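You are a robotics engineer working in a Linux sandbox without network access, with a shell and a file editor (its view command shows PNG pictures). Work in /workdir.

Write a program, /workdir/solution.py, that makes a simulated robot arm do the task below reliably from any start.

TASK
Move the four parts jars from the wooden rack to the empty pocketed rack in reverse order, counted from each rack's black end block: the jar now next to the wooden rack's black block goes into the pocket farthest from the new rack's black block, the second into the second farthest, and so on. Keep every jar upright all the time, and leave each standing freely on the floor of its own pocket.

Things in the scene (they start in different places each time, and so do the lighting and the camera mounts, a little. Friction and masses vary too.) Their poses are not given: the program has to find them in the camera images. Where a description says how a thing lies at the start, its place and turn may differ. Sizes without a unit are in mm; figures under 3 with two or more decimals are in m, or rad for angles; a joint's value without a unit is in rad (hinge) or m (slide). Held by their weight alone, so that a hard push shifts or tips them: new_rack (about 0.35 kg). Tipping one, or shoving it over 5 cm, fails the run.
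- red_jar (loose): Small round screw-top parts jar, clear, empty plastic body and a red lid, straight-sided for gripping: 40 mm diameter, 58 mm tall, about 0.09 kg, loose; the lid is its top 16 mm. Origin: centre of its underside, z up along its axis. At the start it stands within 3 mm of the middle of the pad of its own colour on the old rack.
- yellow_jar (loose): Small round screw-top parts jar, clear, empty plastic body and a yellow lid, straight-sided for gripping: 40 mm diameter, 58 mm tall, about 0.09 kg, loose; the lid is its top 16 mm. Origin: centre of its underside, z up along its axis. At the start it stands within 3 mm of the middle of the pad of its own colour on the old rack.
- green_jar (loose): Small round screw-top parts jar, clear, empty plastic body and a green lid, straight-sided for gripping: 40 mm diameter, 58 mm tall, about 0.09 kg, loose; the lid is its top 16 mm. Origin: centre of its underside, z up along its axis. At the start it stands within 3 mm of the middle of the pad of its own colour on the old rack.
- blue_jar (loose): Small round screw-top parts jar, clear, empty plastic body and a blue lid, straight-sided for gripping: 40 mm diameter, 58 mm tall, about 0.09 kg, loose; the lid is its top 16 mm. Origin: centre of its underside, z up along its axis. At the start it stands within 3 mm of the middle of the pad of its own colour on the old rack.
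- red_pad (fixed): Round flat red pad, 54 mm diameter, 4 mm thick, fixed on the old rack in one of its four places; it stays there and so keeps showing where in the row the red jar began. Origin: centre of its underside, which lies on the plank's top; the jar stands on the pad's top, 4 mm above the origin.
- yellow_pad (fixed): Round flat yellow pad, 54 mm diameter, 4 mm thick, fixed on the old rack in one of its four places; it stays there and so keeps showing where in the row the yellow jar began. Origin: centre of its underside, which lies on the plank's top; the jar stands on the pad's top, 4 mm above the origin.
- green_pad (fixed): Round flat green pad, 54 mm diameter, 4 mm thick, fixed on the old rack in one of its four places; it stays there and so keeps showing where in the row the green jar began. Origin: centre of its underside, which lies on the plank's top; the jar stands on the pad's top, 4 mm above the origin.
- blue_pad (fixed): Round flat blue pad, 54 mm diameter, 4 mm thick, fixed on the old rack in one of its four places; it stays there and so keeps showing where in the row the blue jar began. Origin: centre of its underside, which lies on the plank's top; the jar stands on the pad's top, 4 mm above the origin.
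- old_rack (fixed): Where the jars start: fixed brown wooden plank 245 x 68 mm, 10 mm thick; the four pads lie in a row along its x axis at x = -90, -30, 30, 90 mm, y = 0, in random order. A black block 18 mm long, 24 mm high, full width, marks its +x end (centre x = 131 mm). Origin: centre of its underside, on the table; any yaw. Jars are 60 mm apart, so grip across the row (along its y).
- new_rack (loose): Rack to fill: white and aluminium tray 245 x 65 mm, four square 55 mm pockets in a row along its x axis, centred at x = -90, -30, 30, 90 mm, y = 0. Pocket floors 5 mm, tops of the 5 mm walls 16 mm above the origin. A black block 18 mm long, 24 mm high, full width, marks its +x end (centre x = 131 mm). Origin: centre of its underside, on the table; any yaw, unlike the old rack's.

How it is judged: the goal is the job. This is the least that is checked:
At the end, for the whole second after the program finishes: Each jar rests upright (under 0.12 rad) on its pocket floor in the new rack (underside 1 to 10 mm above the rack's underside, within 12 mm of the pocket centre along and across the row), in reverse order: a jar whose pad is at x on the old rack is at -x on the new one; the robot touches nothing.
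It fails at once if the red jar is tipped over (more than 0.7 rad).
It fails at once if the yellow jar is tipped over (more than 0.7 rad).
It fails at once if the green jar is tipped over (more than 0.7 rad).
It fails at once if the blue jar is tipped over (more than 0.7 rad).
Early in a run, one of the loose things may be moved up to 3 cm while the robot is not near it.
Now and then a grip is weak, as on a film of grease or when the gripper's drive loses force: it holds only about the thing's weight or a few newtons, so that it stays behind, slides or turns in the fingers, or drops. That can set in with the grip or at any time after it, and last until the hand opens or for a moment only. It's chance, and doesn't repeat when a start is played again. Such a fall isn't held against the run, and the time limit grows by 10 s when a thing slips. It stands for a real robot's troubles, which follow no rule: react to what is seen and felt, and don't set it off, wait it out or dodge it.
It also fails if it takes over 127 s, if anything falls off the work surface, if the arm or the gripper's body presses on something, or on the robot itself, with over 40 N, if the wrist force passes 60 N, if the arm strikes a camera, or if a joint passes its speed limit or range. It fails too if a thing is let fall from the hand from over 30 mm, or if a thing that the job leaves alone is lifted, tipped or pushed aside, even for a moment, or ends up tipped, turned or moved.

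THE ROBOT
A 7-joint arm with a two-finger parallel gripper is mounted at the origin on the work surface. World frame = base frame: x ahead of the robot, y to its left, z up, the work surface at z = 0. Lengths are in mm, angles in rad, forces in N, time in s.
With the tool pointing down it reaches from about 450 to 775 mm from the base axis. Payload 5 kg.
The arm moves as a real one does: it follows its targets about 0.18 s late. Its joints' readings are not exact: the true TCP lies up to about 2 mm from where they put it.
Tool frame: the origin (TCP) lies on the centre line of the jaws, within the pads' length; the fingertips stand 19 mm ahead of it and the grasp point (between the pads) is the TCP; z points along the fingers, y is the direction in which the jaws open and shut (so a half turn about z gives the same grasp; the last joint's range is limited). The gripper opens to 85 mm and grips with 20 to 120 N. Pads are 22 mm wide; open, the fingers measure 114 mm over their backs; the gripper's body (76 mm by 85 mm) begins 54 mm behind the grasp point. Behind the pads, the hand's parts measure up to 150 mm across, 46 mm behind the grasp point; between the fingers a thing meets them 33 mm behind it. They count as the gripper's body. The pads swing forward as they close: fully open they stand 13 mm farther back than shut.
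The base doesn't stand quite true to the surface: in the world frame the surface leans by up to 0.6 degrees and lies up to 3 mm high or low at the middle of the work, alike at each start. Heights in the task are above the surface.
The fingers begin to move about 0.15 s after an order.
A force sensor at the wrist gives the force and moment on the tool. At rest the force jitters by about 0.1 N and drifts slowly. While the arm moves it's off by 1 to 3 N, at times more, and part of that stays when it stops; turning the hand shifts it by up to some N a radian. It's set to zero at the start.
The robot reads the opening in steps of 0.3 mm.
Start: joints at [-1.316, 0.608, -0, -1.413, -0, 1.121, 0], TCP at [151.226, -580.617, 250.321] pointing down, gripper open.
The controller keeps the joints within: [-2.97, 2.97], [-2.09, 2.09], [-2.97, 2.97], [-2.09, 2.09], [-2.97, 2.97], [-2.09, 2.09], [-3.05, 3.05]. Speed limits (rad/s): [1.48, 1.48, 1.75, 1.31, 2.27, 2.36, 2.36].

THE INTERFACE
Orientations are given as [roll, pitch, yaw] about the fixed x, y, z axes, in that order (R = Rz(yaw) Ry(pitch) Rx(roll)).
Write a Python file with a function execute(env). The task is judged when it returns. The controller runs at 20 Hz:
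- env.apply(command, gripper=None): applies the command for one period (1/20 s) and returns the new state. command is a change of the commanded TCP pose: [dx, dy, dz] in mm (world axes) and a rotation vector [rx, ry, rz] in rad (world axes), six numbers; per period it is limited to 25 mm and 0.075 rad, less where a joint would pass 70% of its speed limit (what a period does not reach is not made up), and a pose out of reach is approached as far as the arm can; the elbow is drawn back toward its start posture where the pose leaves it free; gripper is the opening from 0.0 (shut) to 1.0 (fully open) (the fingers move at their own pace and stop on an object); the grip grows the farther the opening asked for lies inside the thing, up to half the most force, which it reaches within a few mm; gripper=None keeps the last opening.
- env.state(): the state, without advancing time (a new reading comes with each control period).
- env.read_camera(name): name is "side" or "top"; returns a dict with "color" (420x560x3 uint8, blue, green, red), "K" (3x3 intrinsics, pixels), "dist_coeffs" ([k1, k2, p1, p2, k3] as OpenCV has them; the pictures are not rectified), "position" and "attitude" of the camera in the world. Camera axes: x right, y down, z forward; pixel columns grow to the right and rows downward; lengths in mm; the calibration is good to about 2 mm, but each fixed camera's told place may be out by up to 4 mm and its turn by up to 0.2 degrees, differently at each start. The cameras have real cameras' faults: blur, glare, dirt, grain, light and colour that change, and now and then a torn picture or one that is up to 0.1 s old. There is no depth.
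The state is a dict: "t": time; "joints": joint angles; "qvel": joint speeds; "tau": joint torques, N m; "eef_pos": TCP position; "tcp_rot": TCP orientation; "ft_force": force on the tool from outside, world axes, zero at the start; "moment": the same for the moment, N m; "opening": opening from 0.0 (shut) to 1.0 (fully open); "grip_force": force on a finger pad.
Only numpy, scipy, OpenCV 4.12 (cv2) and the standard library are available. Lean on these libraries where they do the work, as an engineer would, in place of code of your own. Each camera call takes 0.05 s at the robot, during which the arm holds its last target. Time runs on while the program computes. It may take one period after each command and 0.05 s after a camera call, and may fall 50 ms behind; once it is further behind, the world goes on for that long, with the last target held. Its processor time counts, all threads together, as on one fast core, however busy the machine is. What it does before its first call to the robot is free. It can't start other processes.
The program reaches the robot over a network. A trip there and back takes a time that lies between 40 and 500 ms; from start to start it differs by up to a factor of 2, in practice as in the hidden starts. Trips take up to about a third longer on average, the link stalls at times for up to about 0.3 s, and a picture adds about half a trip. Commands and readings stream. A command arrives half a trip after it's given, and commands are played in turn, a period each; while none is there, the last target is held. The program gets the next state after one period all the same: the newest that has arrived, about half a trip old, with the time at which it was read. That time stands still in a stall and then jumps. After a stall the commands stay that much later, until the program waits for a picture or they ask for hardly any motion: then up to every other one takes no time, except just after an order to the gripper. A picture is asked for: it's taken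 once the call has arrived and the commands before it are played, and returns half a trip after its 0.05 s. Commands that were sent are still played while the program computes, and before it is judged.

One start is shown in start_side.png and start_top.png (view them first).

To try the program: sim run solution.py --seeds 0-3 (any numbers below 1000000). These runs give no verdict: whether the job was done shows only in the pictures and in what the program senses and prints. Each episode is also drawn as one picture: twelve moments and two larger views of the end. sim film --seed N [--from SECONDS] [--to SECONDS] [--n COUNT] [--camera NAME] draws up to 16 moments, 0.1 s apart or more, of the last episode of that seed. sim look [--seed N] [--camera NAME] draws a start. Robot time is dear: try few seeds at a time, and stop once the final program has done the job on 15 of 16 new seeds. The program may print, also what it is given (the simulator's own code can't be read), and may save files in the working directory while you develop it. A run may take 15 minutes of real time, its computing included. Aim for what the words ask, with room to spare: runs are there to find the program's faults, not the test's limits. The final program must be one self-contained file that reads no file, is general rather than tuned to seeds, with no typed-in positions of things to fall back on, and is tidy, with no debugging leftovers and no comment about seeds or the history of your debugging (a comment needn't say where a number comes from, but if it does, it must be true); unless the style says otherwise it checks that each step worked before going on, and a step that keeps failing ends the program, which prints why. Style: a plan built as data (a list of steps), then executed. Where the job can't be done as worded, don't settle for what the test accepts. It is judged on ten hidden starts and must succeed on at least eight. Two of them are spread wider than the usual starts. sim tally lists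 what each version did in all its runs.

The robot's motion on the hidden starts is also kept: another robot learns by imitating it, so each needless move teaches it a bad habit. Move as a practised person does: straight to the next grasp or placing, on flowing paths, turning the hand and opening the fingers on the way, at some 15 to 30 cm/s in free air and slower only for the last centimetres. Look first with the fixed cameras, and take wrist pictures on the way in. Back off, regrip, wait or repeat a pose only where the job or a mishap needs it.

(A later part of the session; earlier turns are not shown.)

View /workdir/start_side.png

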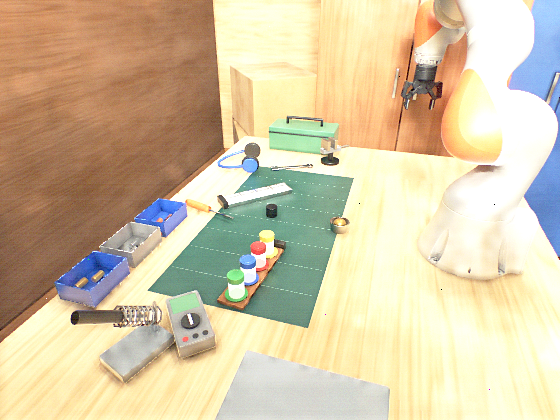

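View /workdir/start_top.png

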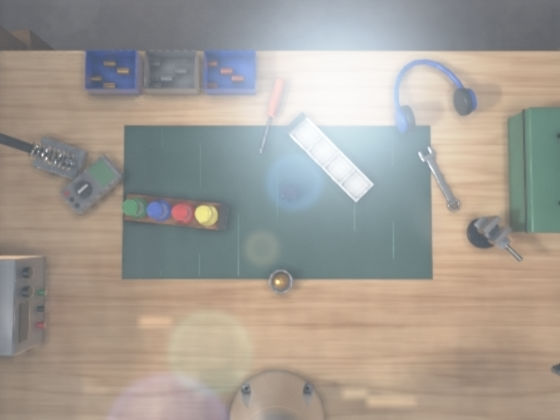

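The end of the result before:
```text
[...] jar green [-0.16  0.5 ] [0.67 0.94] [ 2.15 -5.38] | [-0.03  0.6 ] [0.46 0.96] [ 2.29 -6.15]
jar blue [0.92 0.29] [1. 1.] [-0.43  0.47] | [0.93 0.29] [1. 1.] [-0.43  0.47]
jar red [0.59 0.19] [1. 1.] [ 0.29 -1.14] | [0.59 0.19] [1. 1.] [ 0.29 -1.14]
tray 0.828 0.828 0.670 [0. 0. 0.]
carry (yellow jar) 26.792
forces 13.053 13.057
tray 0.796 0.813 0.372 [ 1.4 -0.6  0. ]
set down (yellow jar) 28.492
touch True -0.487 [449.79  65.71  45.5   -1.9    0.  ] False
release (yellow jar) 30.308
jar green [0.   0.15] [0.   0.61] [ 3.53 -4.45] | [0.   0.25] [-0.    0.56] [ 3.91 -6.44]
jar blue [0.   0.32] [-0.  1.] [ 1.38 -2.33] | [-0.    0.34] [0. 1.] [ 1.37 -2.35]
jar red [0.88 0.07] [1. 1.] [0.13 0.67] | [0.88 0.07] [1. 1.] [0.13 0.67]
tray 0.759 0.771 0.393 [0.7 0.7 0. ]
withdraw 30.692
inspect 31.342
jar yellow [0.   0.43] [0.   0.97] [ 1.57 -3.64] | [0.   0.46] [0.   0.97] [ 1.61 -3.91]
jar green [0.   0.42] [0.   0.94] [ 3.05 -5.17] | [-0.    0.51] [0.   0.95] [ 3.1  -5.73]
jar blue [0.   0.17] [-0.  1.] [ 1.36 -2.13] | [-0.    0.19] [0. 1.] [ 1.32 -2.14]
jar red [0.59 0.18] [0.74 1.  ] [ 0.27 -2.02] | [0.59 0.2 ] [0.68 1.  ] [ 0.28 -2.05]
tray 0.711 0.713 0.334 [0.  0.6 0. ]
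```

```bash
cd /workdir; cat > dev/ends.py <<'E'
import sys,cv2,numpy as np
T=[]
for f in sys.argv[2:]:
    im=cv2.imread(f); a=im[770:1020,110:500]; b=im[815:1045,770:1010]
    t=np.hstack([cv2.resize(a,(624,400),interpolation=cv2.INTER_CUBIC),cv2.resize(b,(416,400),interpolation=cv2.INTER_CUBIC)])
    t=(255*(t/255.)**.7).astype(np.uint8); cv2.putText(t,f.split('_')[-1][:-4],(4,22),0,.8,(0,0,255),2); T.append(t)
if len(T)%2: T.append(0*T[0])
cv2.imwrite(sys.argv[1],np.vstack([np.hstack(T[i:i+2]) for i in range(0,len(T),2)]))
E
python3 dev/ends.py pics/m0.png pics/film_35_100*.png; sim run solution.py --seeds 2000-2003
```

View /workdir/pics/m0.png

```text
seed 2000: ran (32.95 s, 0.38 s of it while the program computed)
  peaks (forces smoothed over 0.04 s; joint_speed as a share of its limit): {'wrist_N': 30.9, 'joint_speed': 0.45}
  printed:
    the new rack has moved by 17 mm
    done: all four jars stand in their pockets
seed 2001: ran (32.02 s, 0.78 s of it while the program computed)
  peaks (forces smoothed over 0.04 s; joint_speed as a share of its limit): {'wrist_N': 26.95, 'joint_speed': 0.53}
  printed:
    the new rack has moved by 17 mm
    done: all four jars stand in their pockets
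seed 2002: ran (33.39 s, 0.8 s of it while the program computed)
  peaks (forces smoothed over 0.04 s; joint_speed as a share of its limit): {'wrist_N': 29.5, 'joint_speed': 0.57}
  printed:
    the new rack has moved by 21 mm
    done: all four jars stand in their pockets
seed 2003: ran (32.43 s, 0.36 s of it while the program computed)
  peaks (forces smoothed over 0.04 s; joint_speed as a share of its limit): {'wrist_N': 34.28, 'joint_speed': 0.55}
  printed:
    the new rack has moved by 23 mm
    done: all four jars stand in their pockets
seed 2000 drawn, picture: /workdir/pics/film_41_2000.png
seed 2001 drawn, picture: /workdir/pics/film_41_2001.png
seed 2002 drawn, picture: /workdir/pics/film_41_2002.png
seed 2003 drawn, picture: /workdir/pics/film_41_2003.png
4 run
```

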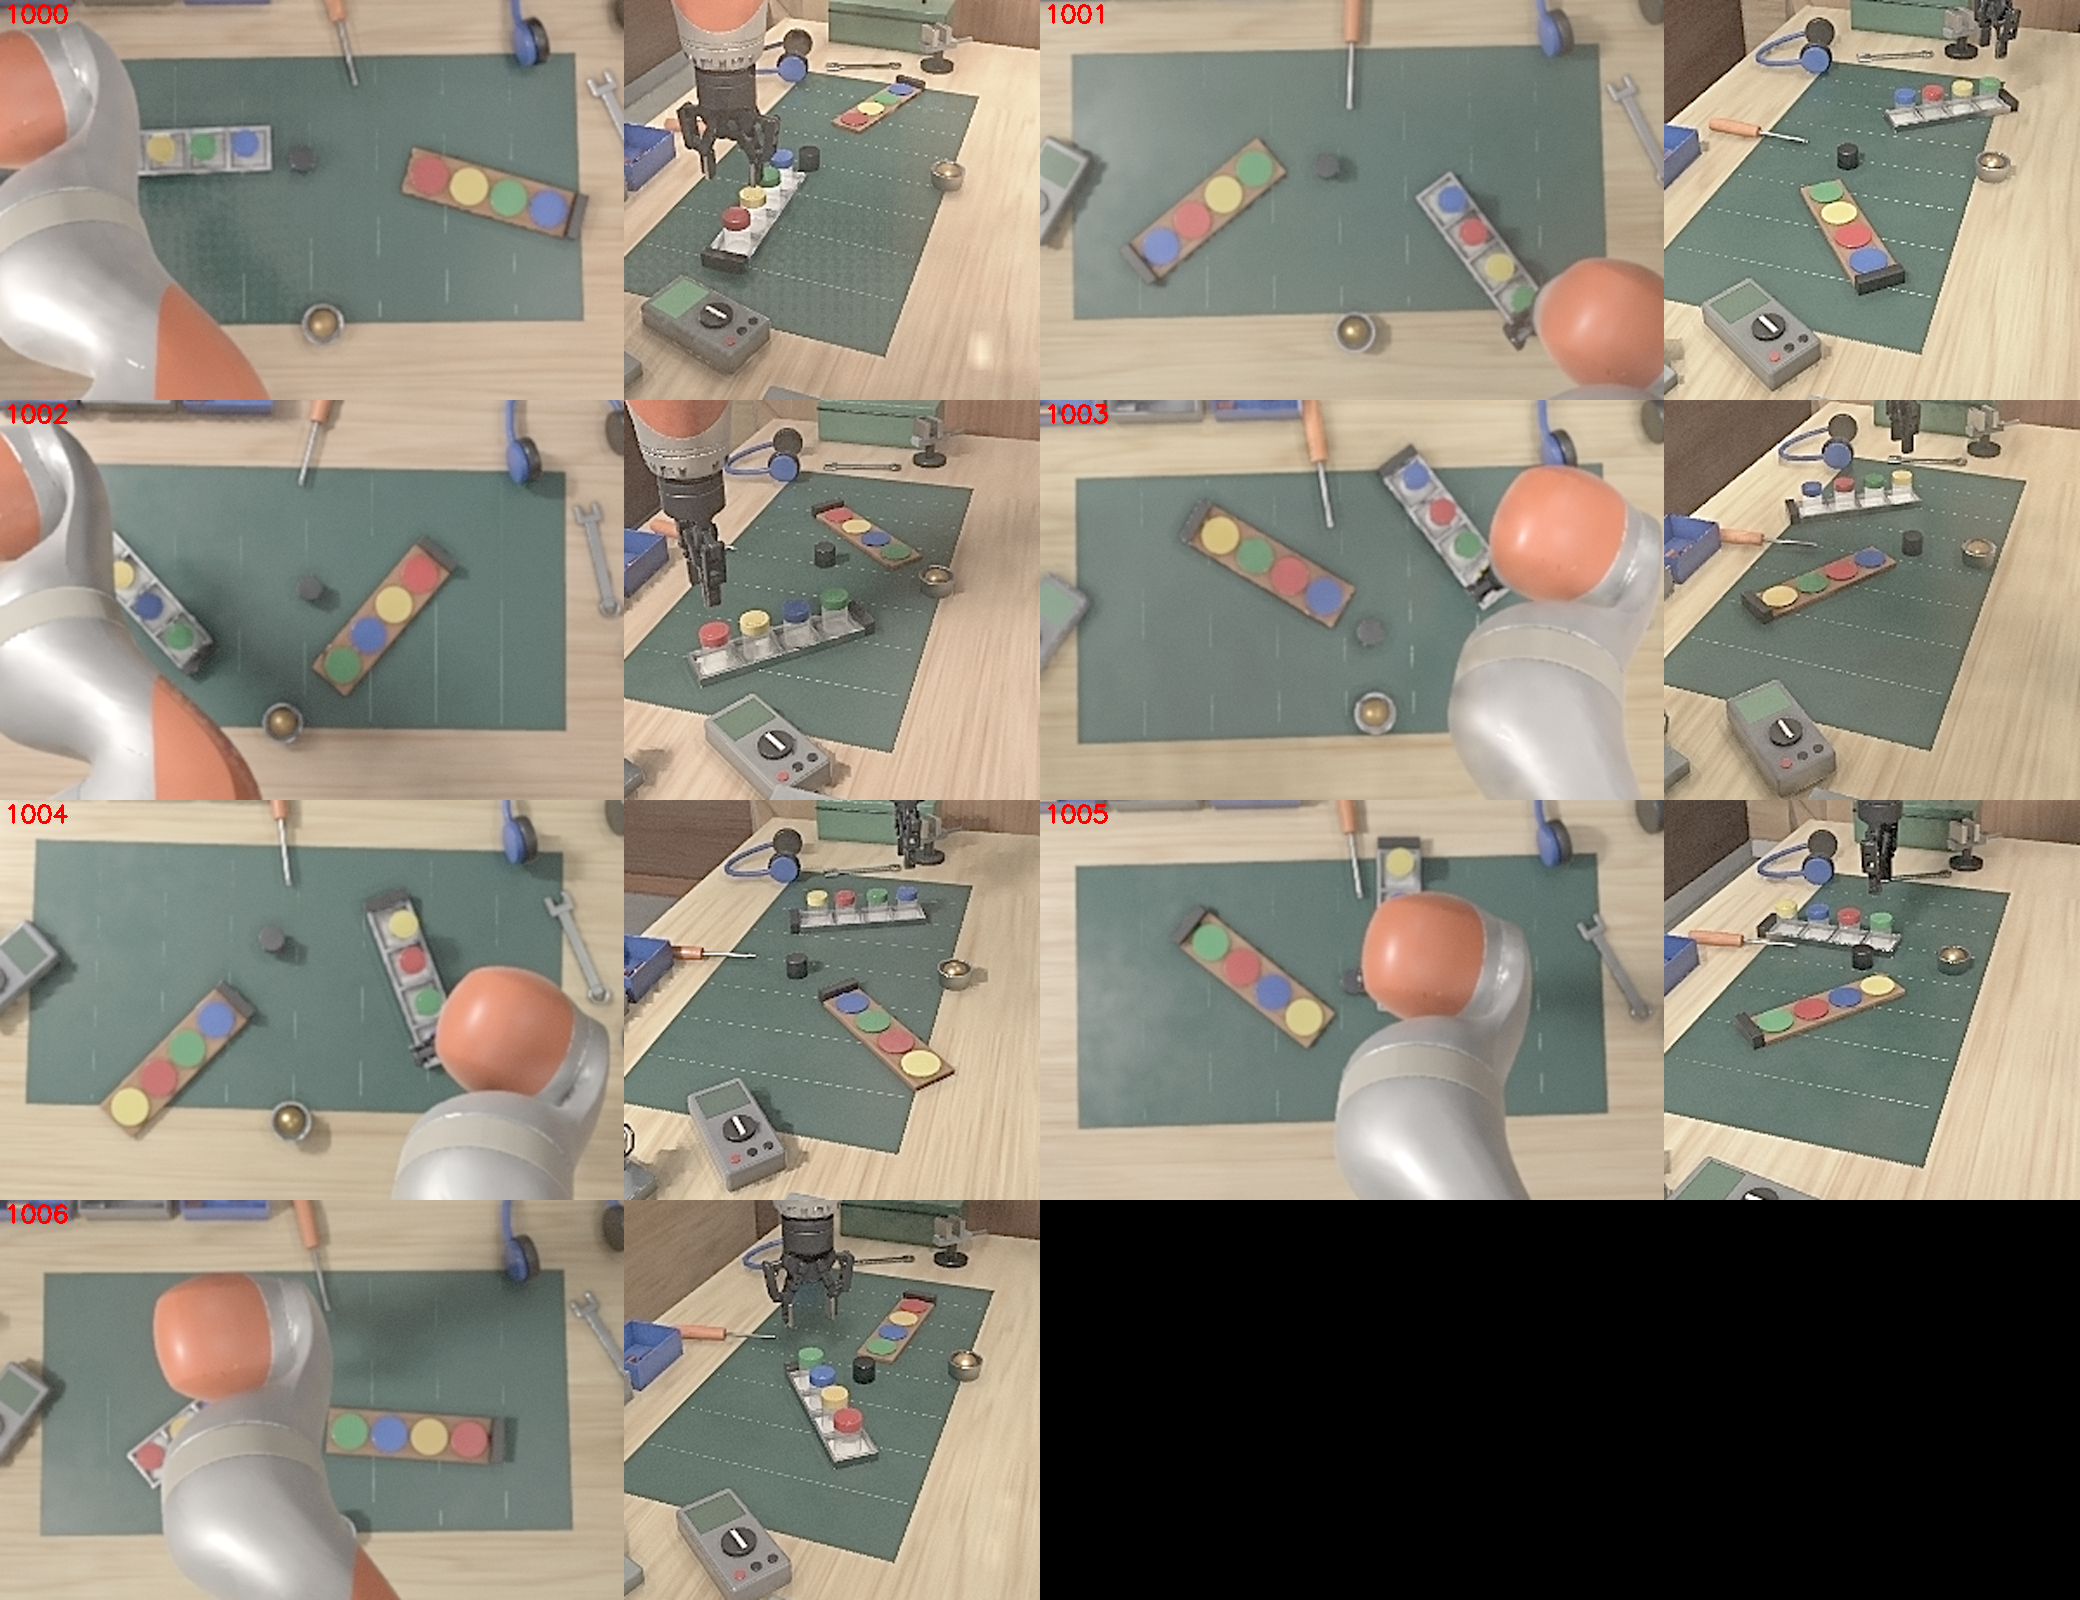

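```bash
cd /workdir; sim run solution.py --seeds 2004-2007 | grep -v drawn; python3 dev/ends.py pics/m0.png $(ls pics/film_*_200[0-7].png)
```

View /workdir/pics/m0.png

```text
seed 2004: ran (36.77 s, 0.79 s of it while the program computed)
  peaks (forces smoothed over 0.04 s; joint_speed as a share of its limit): {'wrist_N': 32.36, 'joint_speed': 0.48}
  printed:
    the new rack has moved by 30 mm
    done: all four jars stand in their pockets
seed 2005: ran (32.08 s, 0.64 s of it while the program computed)
  peaks (forces smoothed over 0.04 s; joint_speed as a share of its limit): {'wrist_N': 29.49, 'joint_speed': 0.38}
  printed:
    the new rack has moved by 24 mm
    done: all four jars stand in their pockets
seed 2006: ran (36.03 s, 0.43 s of it while the program computed)
  peaks (forces smoothed over 0.04 s; joint_speed as a share of its limit): {'wrist_N': 27.92, 'joint_speed': 0.45}
  printed:
    the new rack has moved by 22 mm
    done: all four jars stand in their pockets
seed 2007: ran (36.13 s, 0.78 s of it while the program computed)
  peaks (forces smoothed over 0.04 s; joint_speed as a share of its limit): {'wrist_N': 27.23, 'joint_speed': 0.41}
  printed:
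    the new rack has moved by 29 mm
    done: all four jars stand in their pockets
4 run
```

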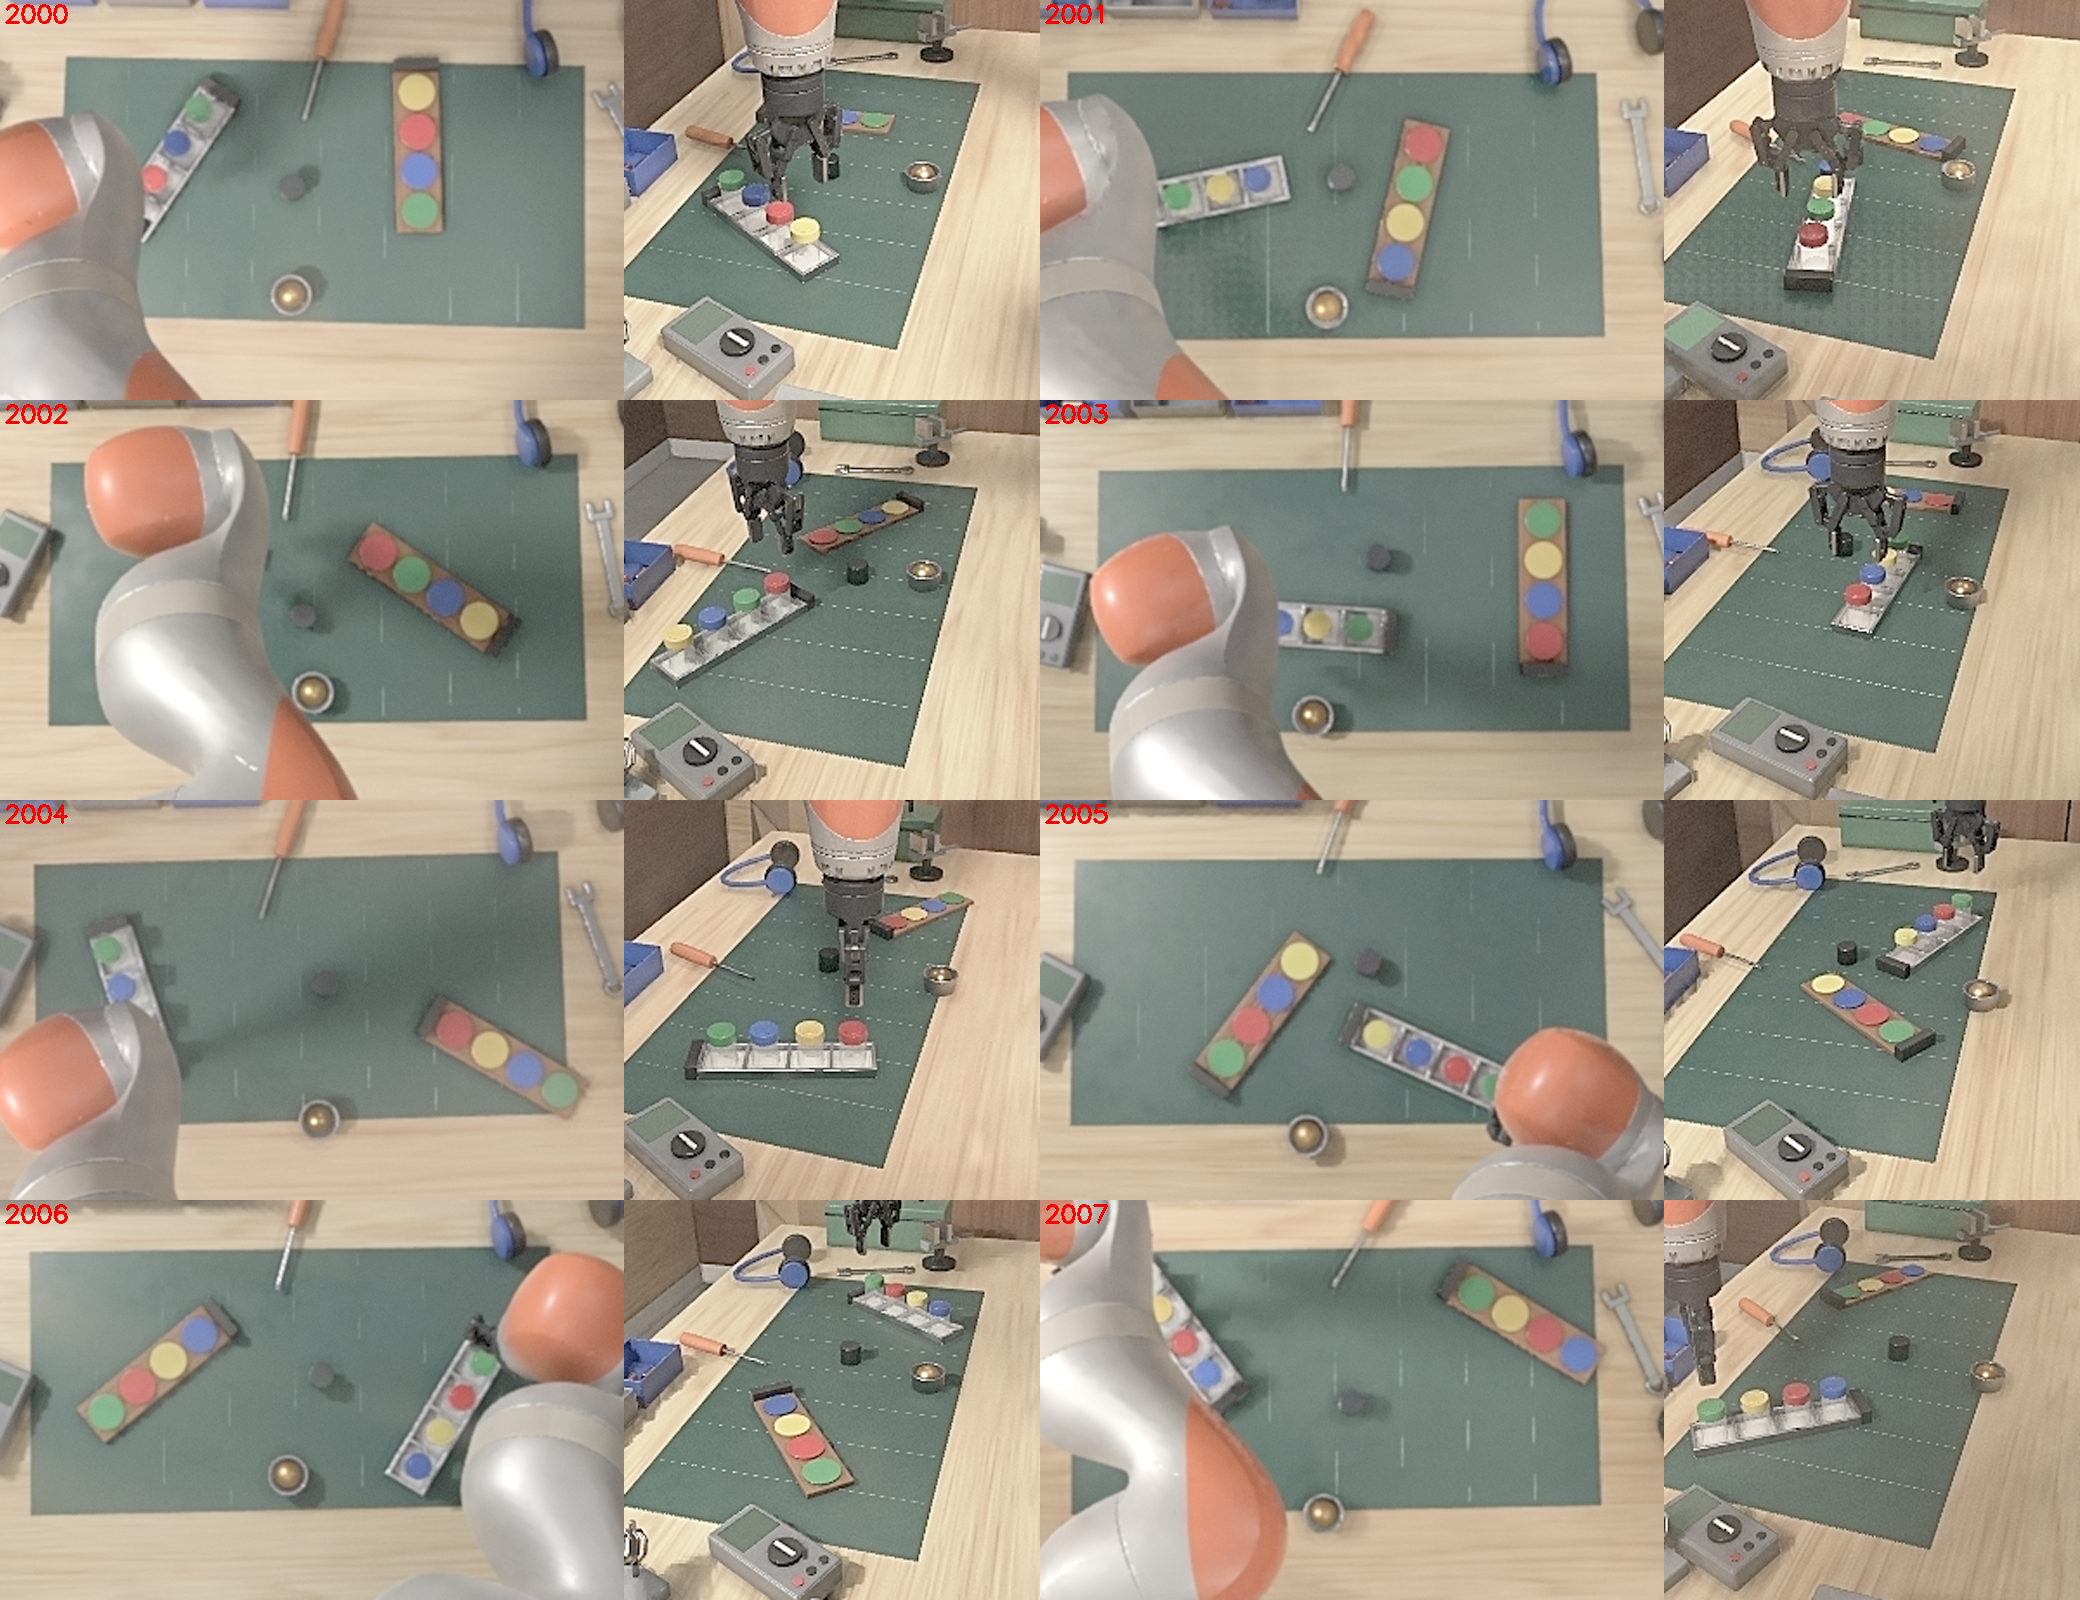

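```bash
cd /workdir; sim run solution.py --seeds 2008-2011 | grep -v drawn
```

```text
seed 2008: ran (31.27 s, 0.87 s of it while the program computed)
  peaks (forces smoothed over 0.04 s; joint_speed as a share of its limit): {'wrist_N': 31.93, 'joint_speed': 0.57}
  printed:
    the new rack has moved by 23 mm
    done: all four jars stand in their pockets
seed 2009: ran (35.98 s, 0.53 s of it while the program computed)
  peaks (forces smoothed over 0.04 s; joint_speed as a share of its limit): {'wrist_N': 28.72, 'joint_speed': 0.44}
  printed:
    the new rack has moved by 27 mm
    done: all four jars stand in their pockets
seed 2010: ran (34.59 s, 0.55 s of it while the program computed)
  peaks (forces smoothed over 0.04 s; joint_speed as a share of its limit): {'wrist_N': 34.72, 'joint_speed': 0.55}
  printed:
    the new rack has moved by 24 mm
    done: all four jars stand in their pockets
seed 2011: ran (32.87 s, 0.63 s of it while the program computed)
  peaks (forces smoothed over 0.04 s; joint_speed as a share of its limit): {'wrist_N': 30.36, 'joint_speed': 0.33}
  printed:
    the new rack has moved by 26 mm
    done: all four jars stand in their pockets
4 run
```

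```bash
cd /workdir; sim run solution.py --seeds 2012-2015 | grep -v drawn; python3 dev/ends.py pics/m0.png $(ls pics/film_*_200[89].png pics/film_*_201[0-5].png); sim tally | tail -3; grep -nE 'trace|seed|debug|open\(|pickle|TODO' solution.py; python3 -m pyflakes solution.py 2>&1 | head; wc -l solution.py; grep -n '^import\|^from' solution.py
```

View /workdir/pics/m0.png

```text
seed 2012: ran (33.42 s, 0.62 s of it while the program computed)
  peaks (forces smoothed over 0.04 s; joint_speed as a share of its limit): {'wrist_N': 29.2, 'joint_speed': 0.52}
  printed:
    the new rack has moved by 25 mm
    done: all four jars stand in their pockets
seed 2013: ran (29.71 s, 0.71 s of it while the program computed)
  peaks (forces smoothed over 0.04 s; joint_speed as a share of its limit): {'wrist_N': 34.96, 'joint_speed': 0.54}
  printed:
    the new rack has moved by 22 mm
    done: all four jars stand in their pockets
seed 2014: ran (34.34 s, 0.66 s of it while the program computed)
  peaks (forces smoothed over 0.04 s; joint_speed as a share of its limit): {'wrist_N': 30.85, 'joint_speed': 0.54}
  printed:
    the new rack has moved by 25 mm
    done: all four jars stand in their pockets
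seed 2015: ran (31.64 s, 0.48 s of it while the program computed)
  peaks (forces smoothed over 0.04 s; joint_speed as a share of its limit): {'wrist_N': 33.25, 'joint_speed': 0.45}
  printed:
    the new rack has moved by 28 mm
    done: all four jars stand in their pockets
4 run
version 12, solution.py: 8 runs, on seeds 1000-1007; peak wrist force 35 N, highest fall 0 mm, largest shift of a thing to be left alone 0 mm
version 13, dev/traced.py: 1 runs, on seeds 1007; peak wrist force 34 N, highest fall 0 mm, largest shift of a thing to be left alone 0 mm
version 14, solution.py as it stands: 16 runs, on seeds 2000-2015; peak wrist force 35 N, highest fall 0 mm, largest shift of a thing to be left alone 0 mm
1180 solution.py
9:import itertools
10:from collections import Counter, deque
11:from dataclasses import dataclass, field
12:from functools import cached_property
14:import cv2
15:import numpy as np
16:from scipy.spatial.transform import Rotation
```

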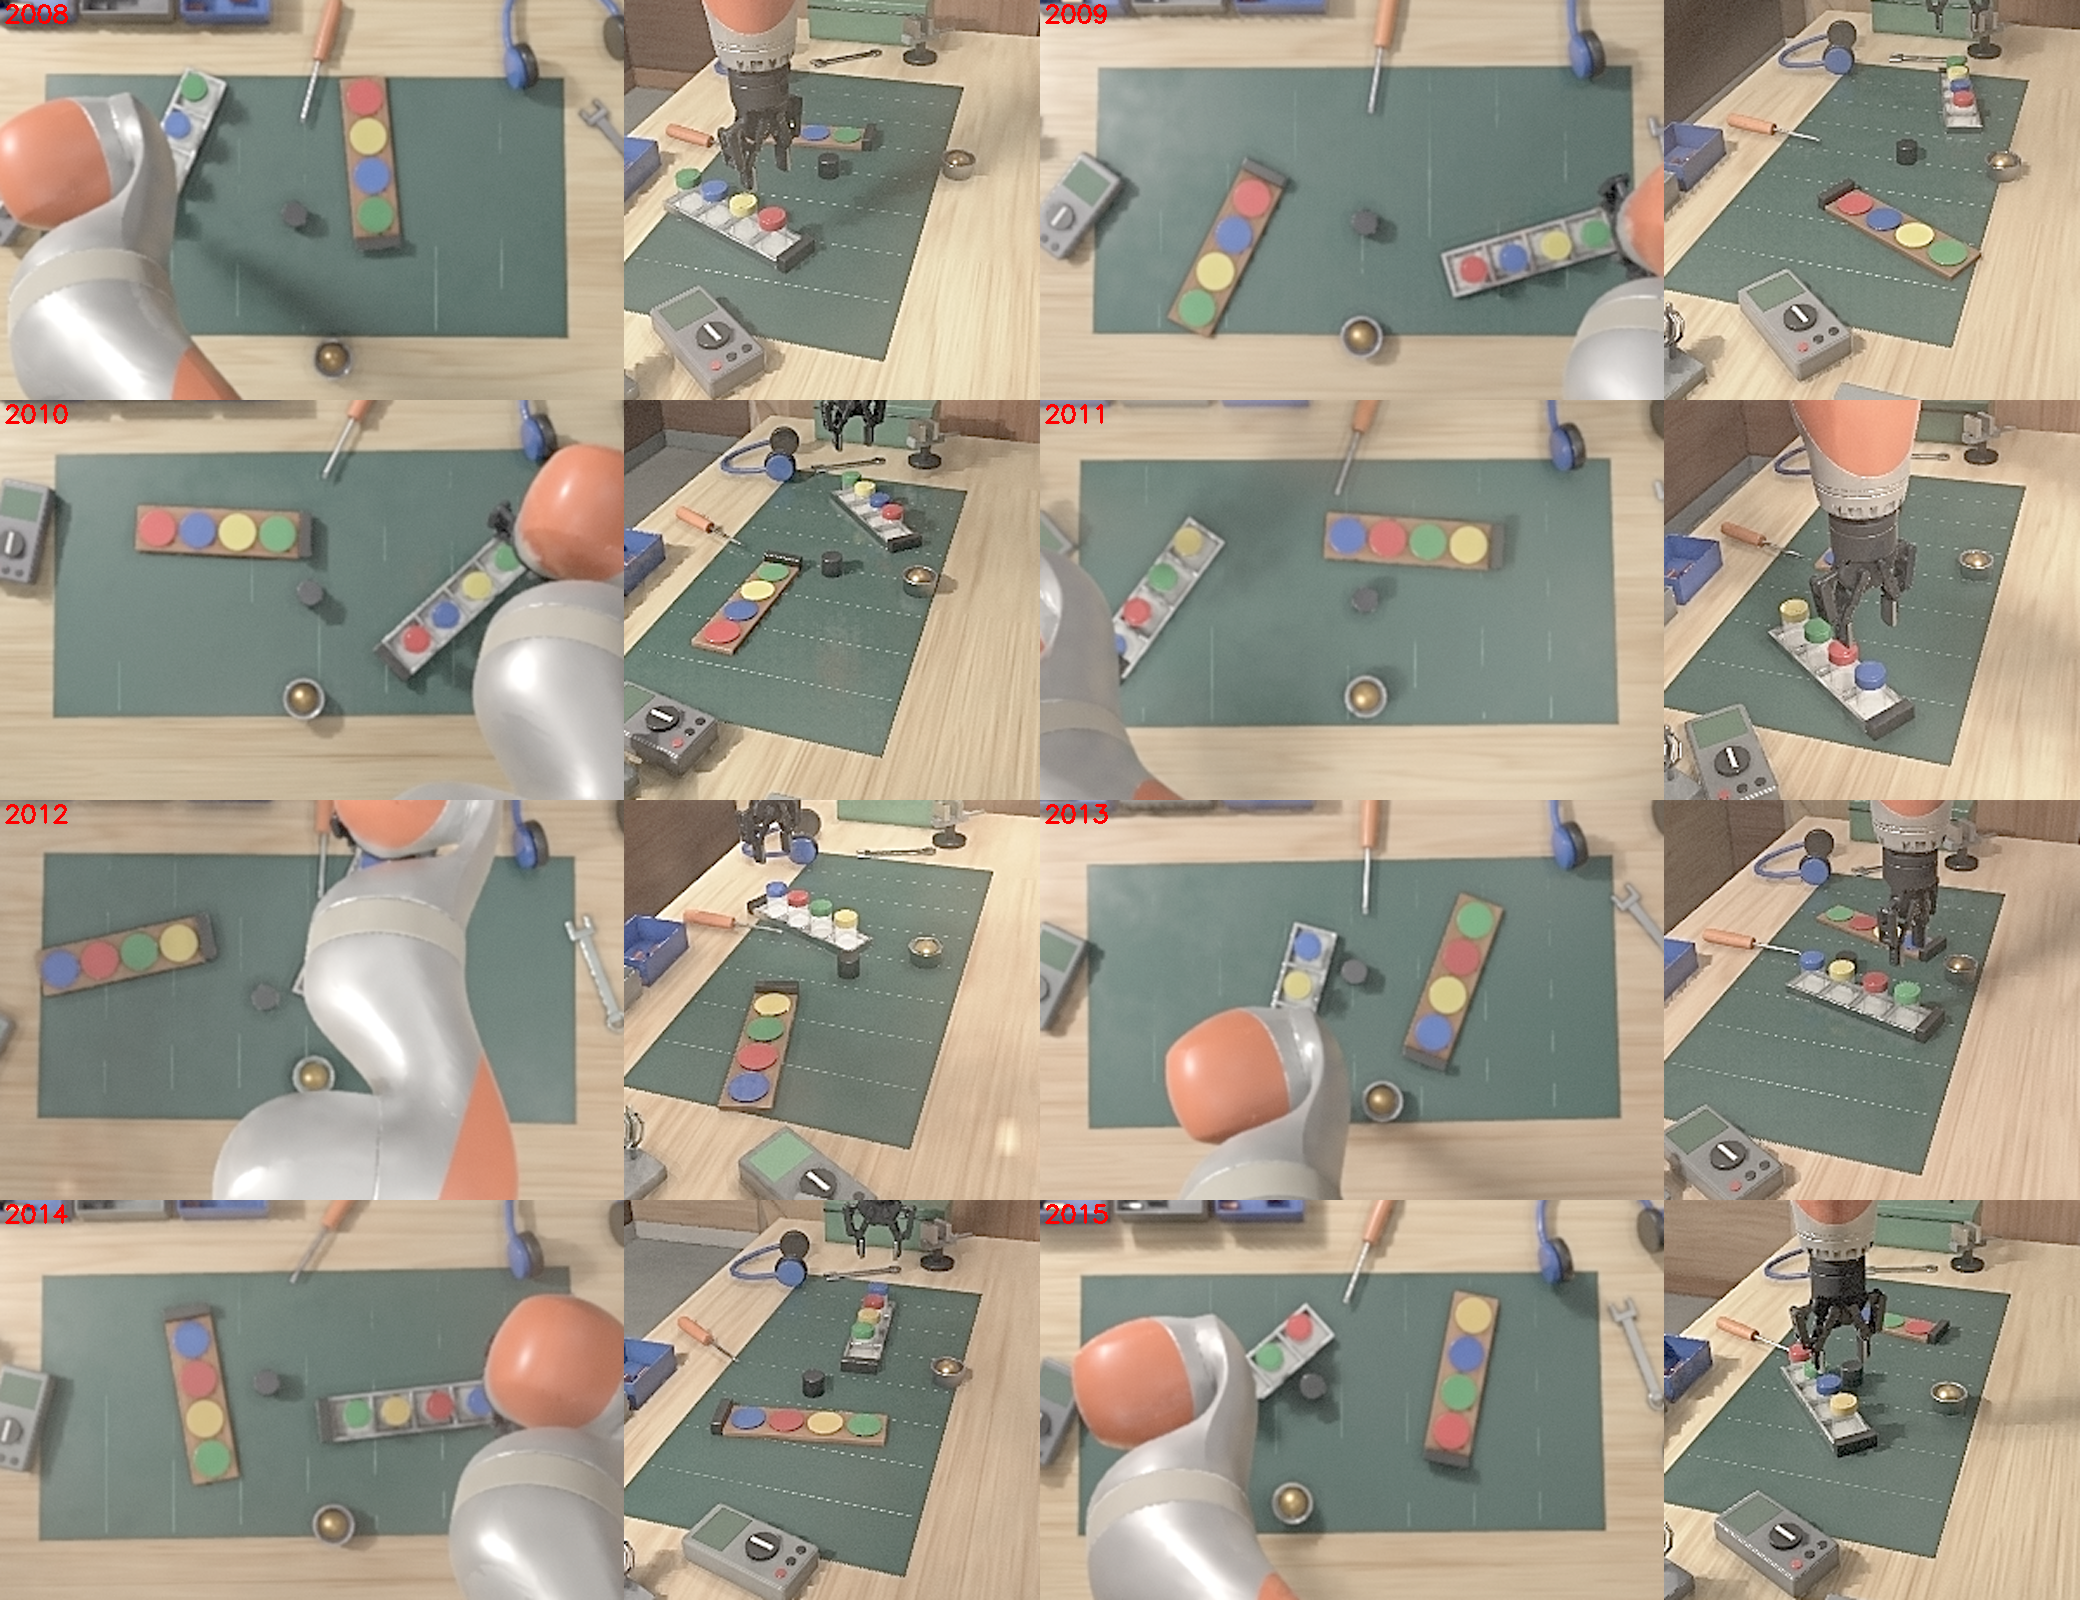

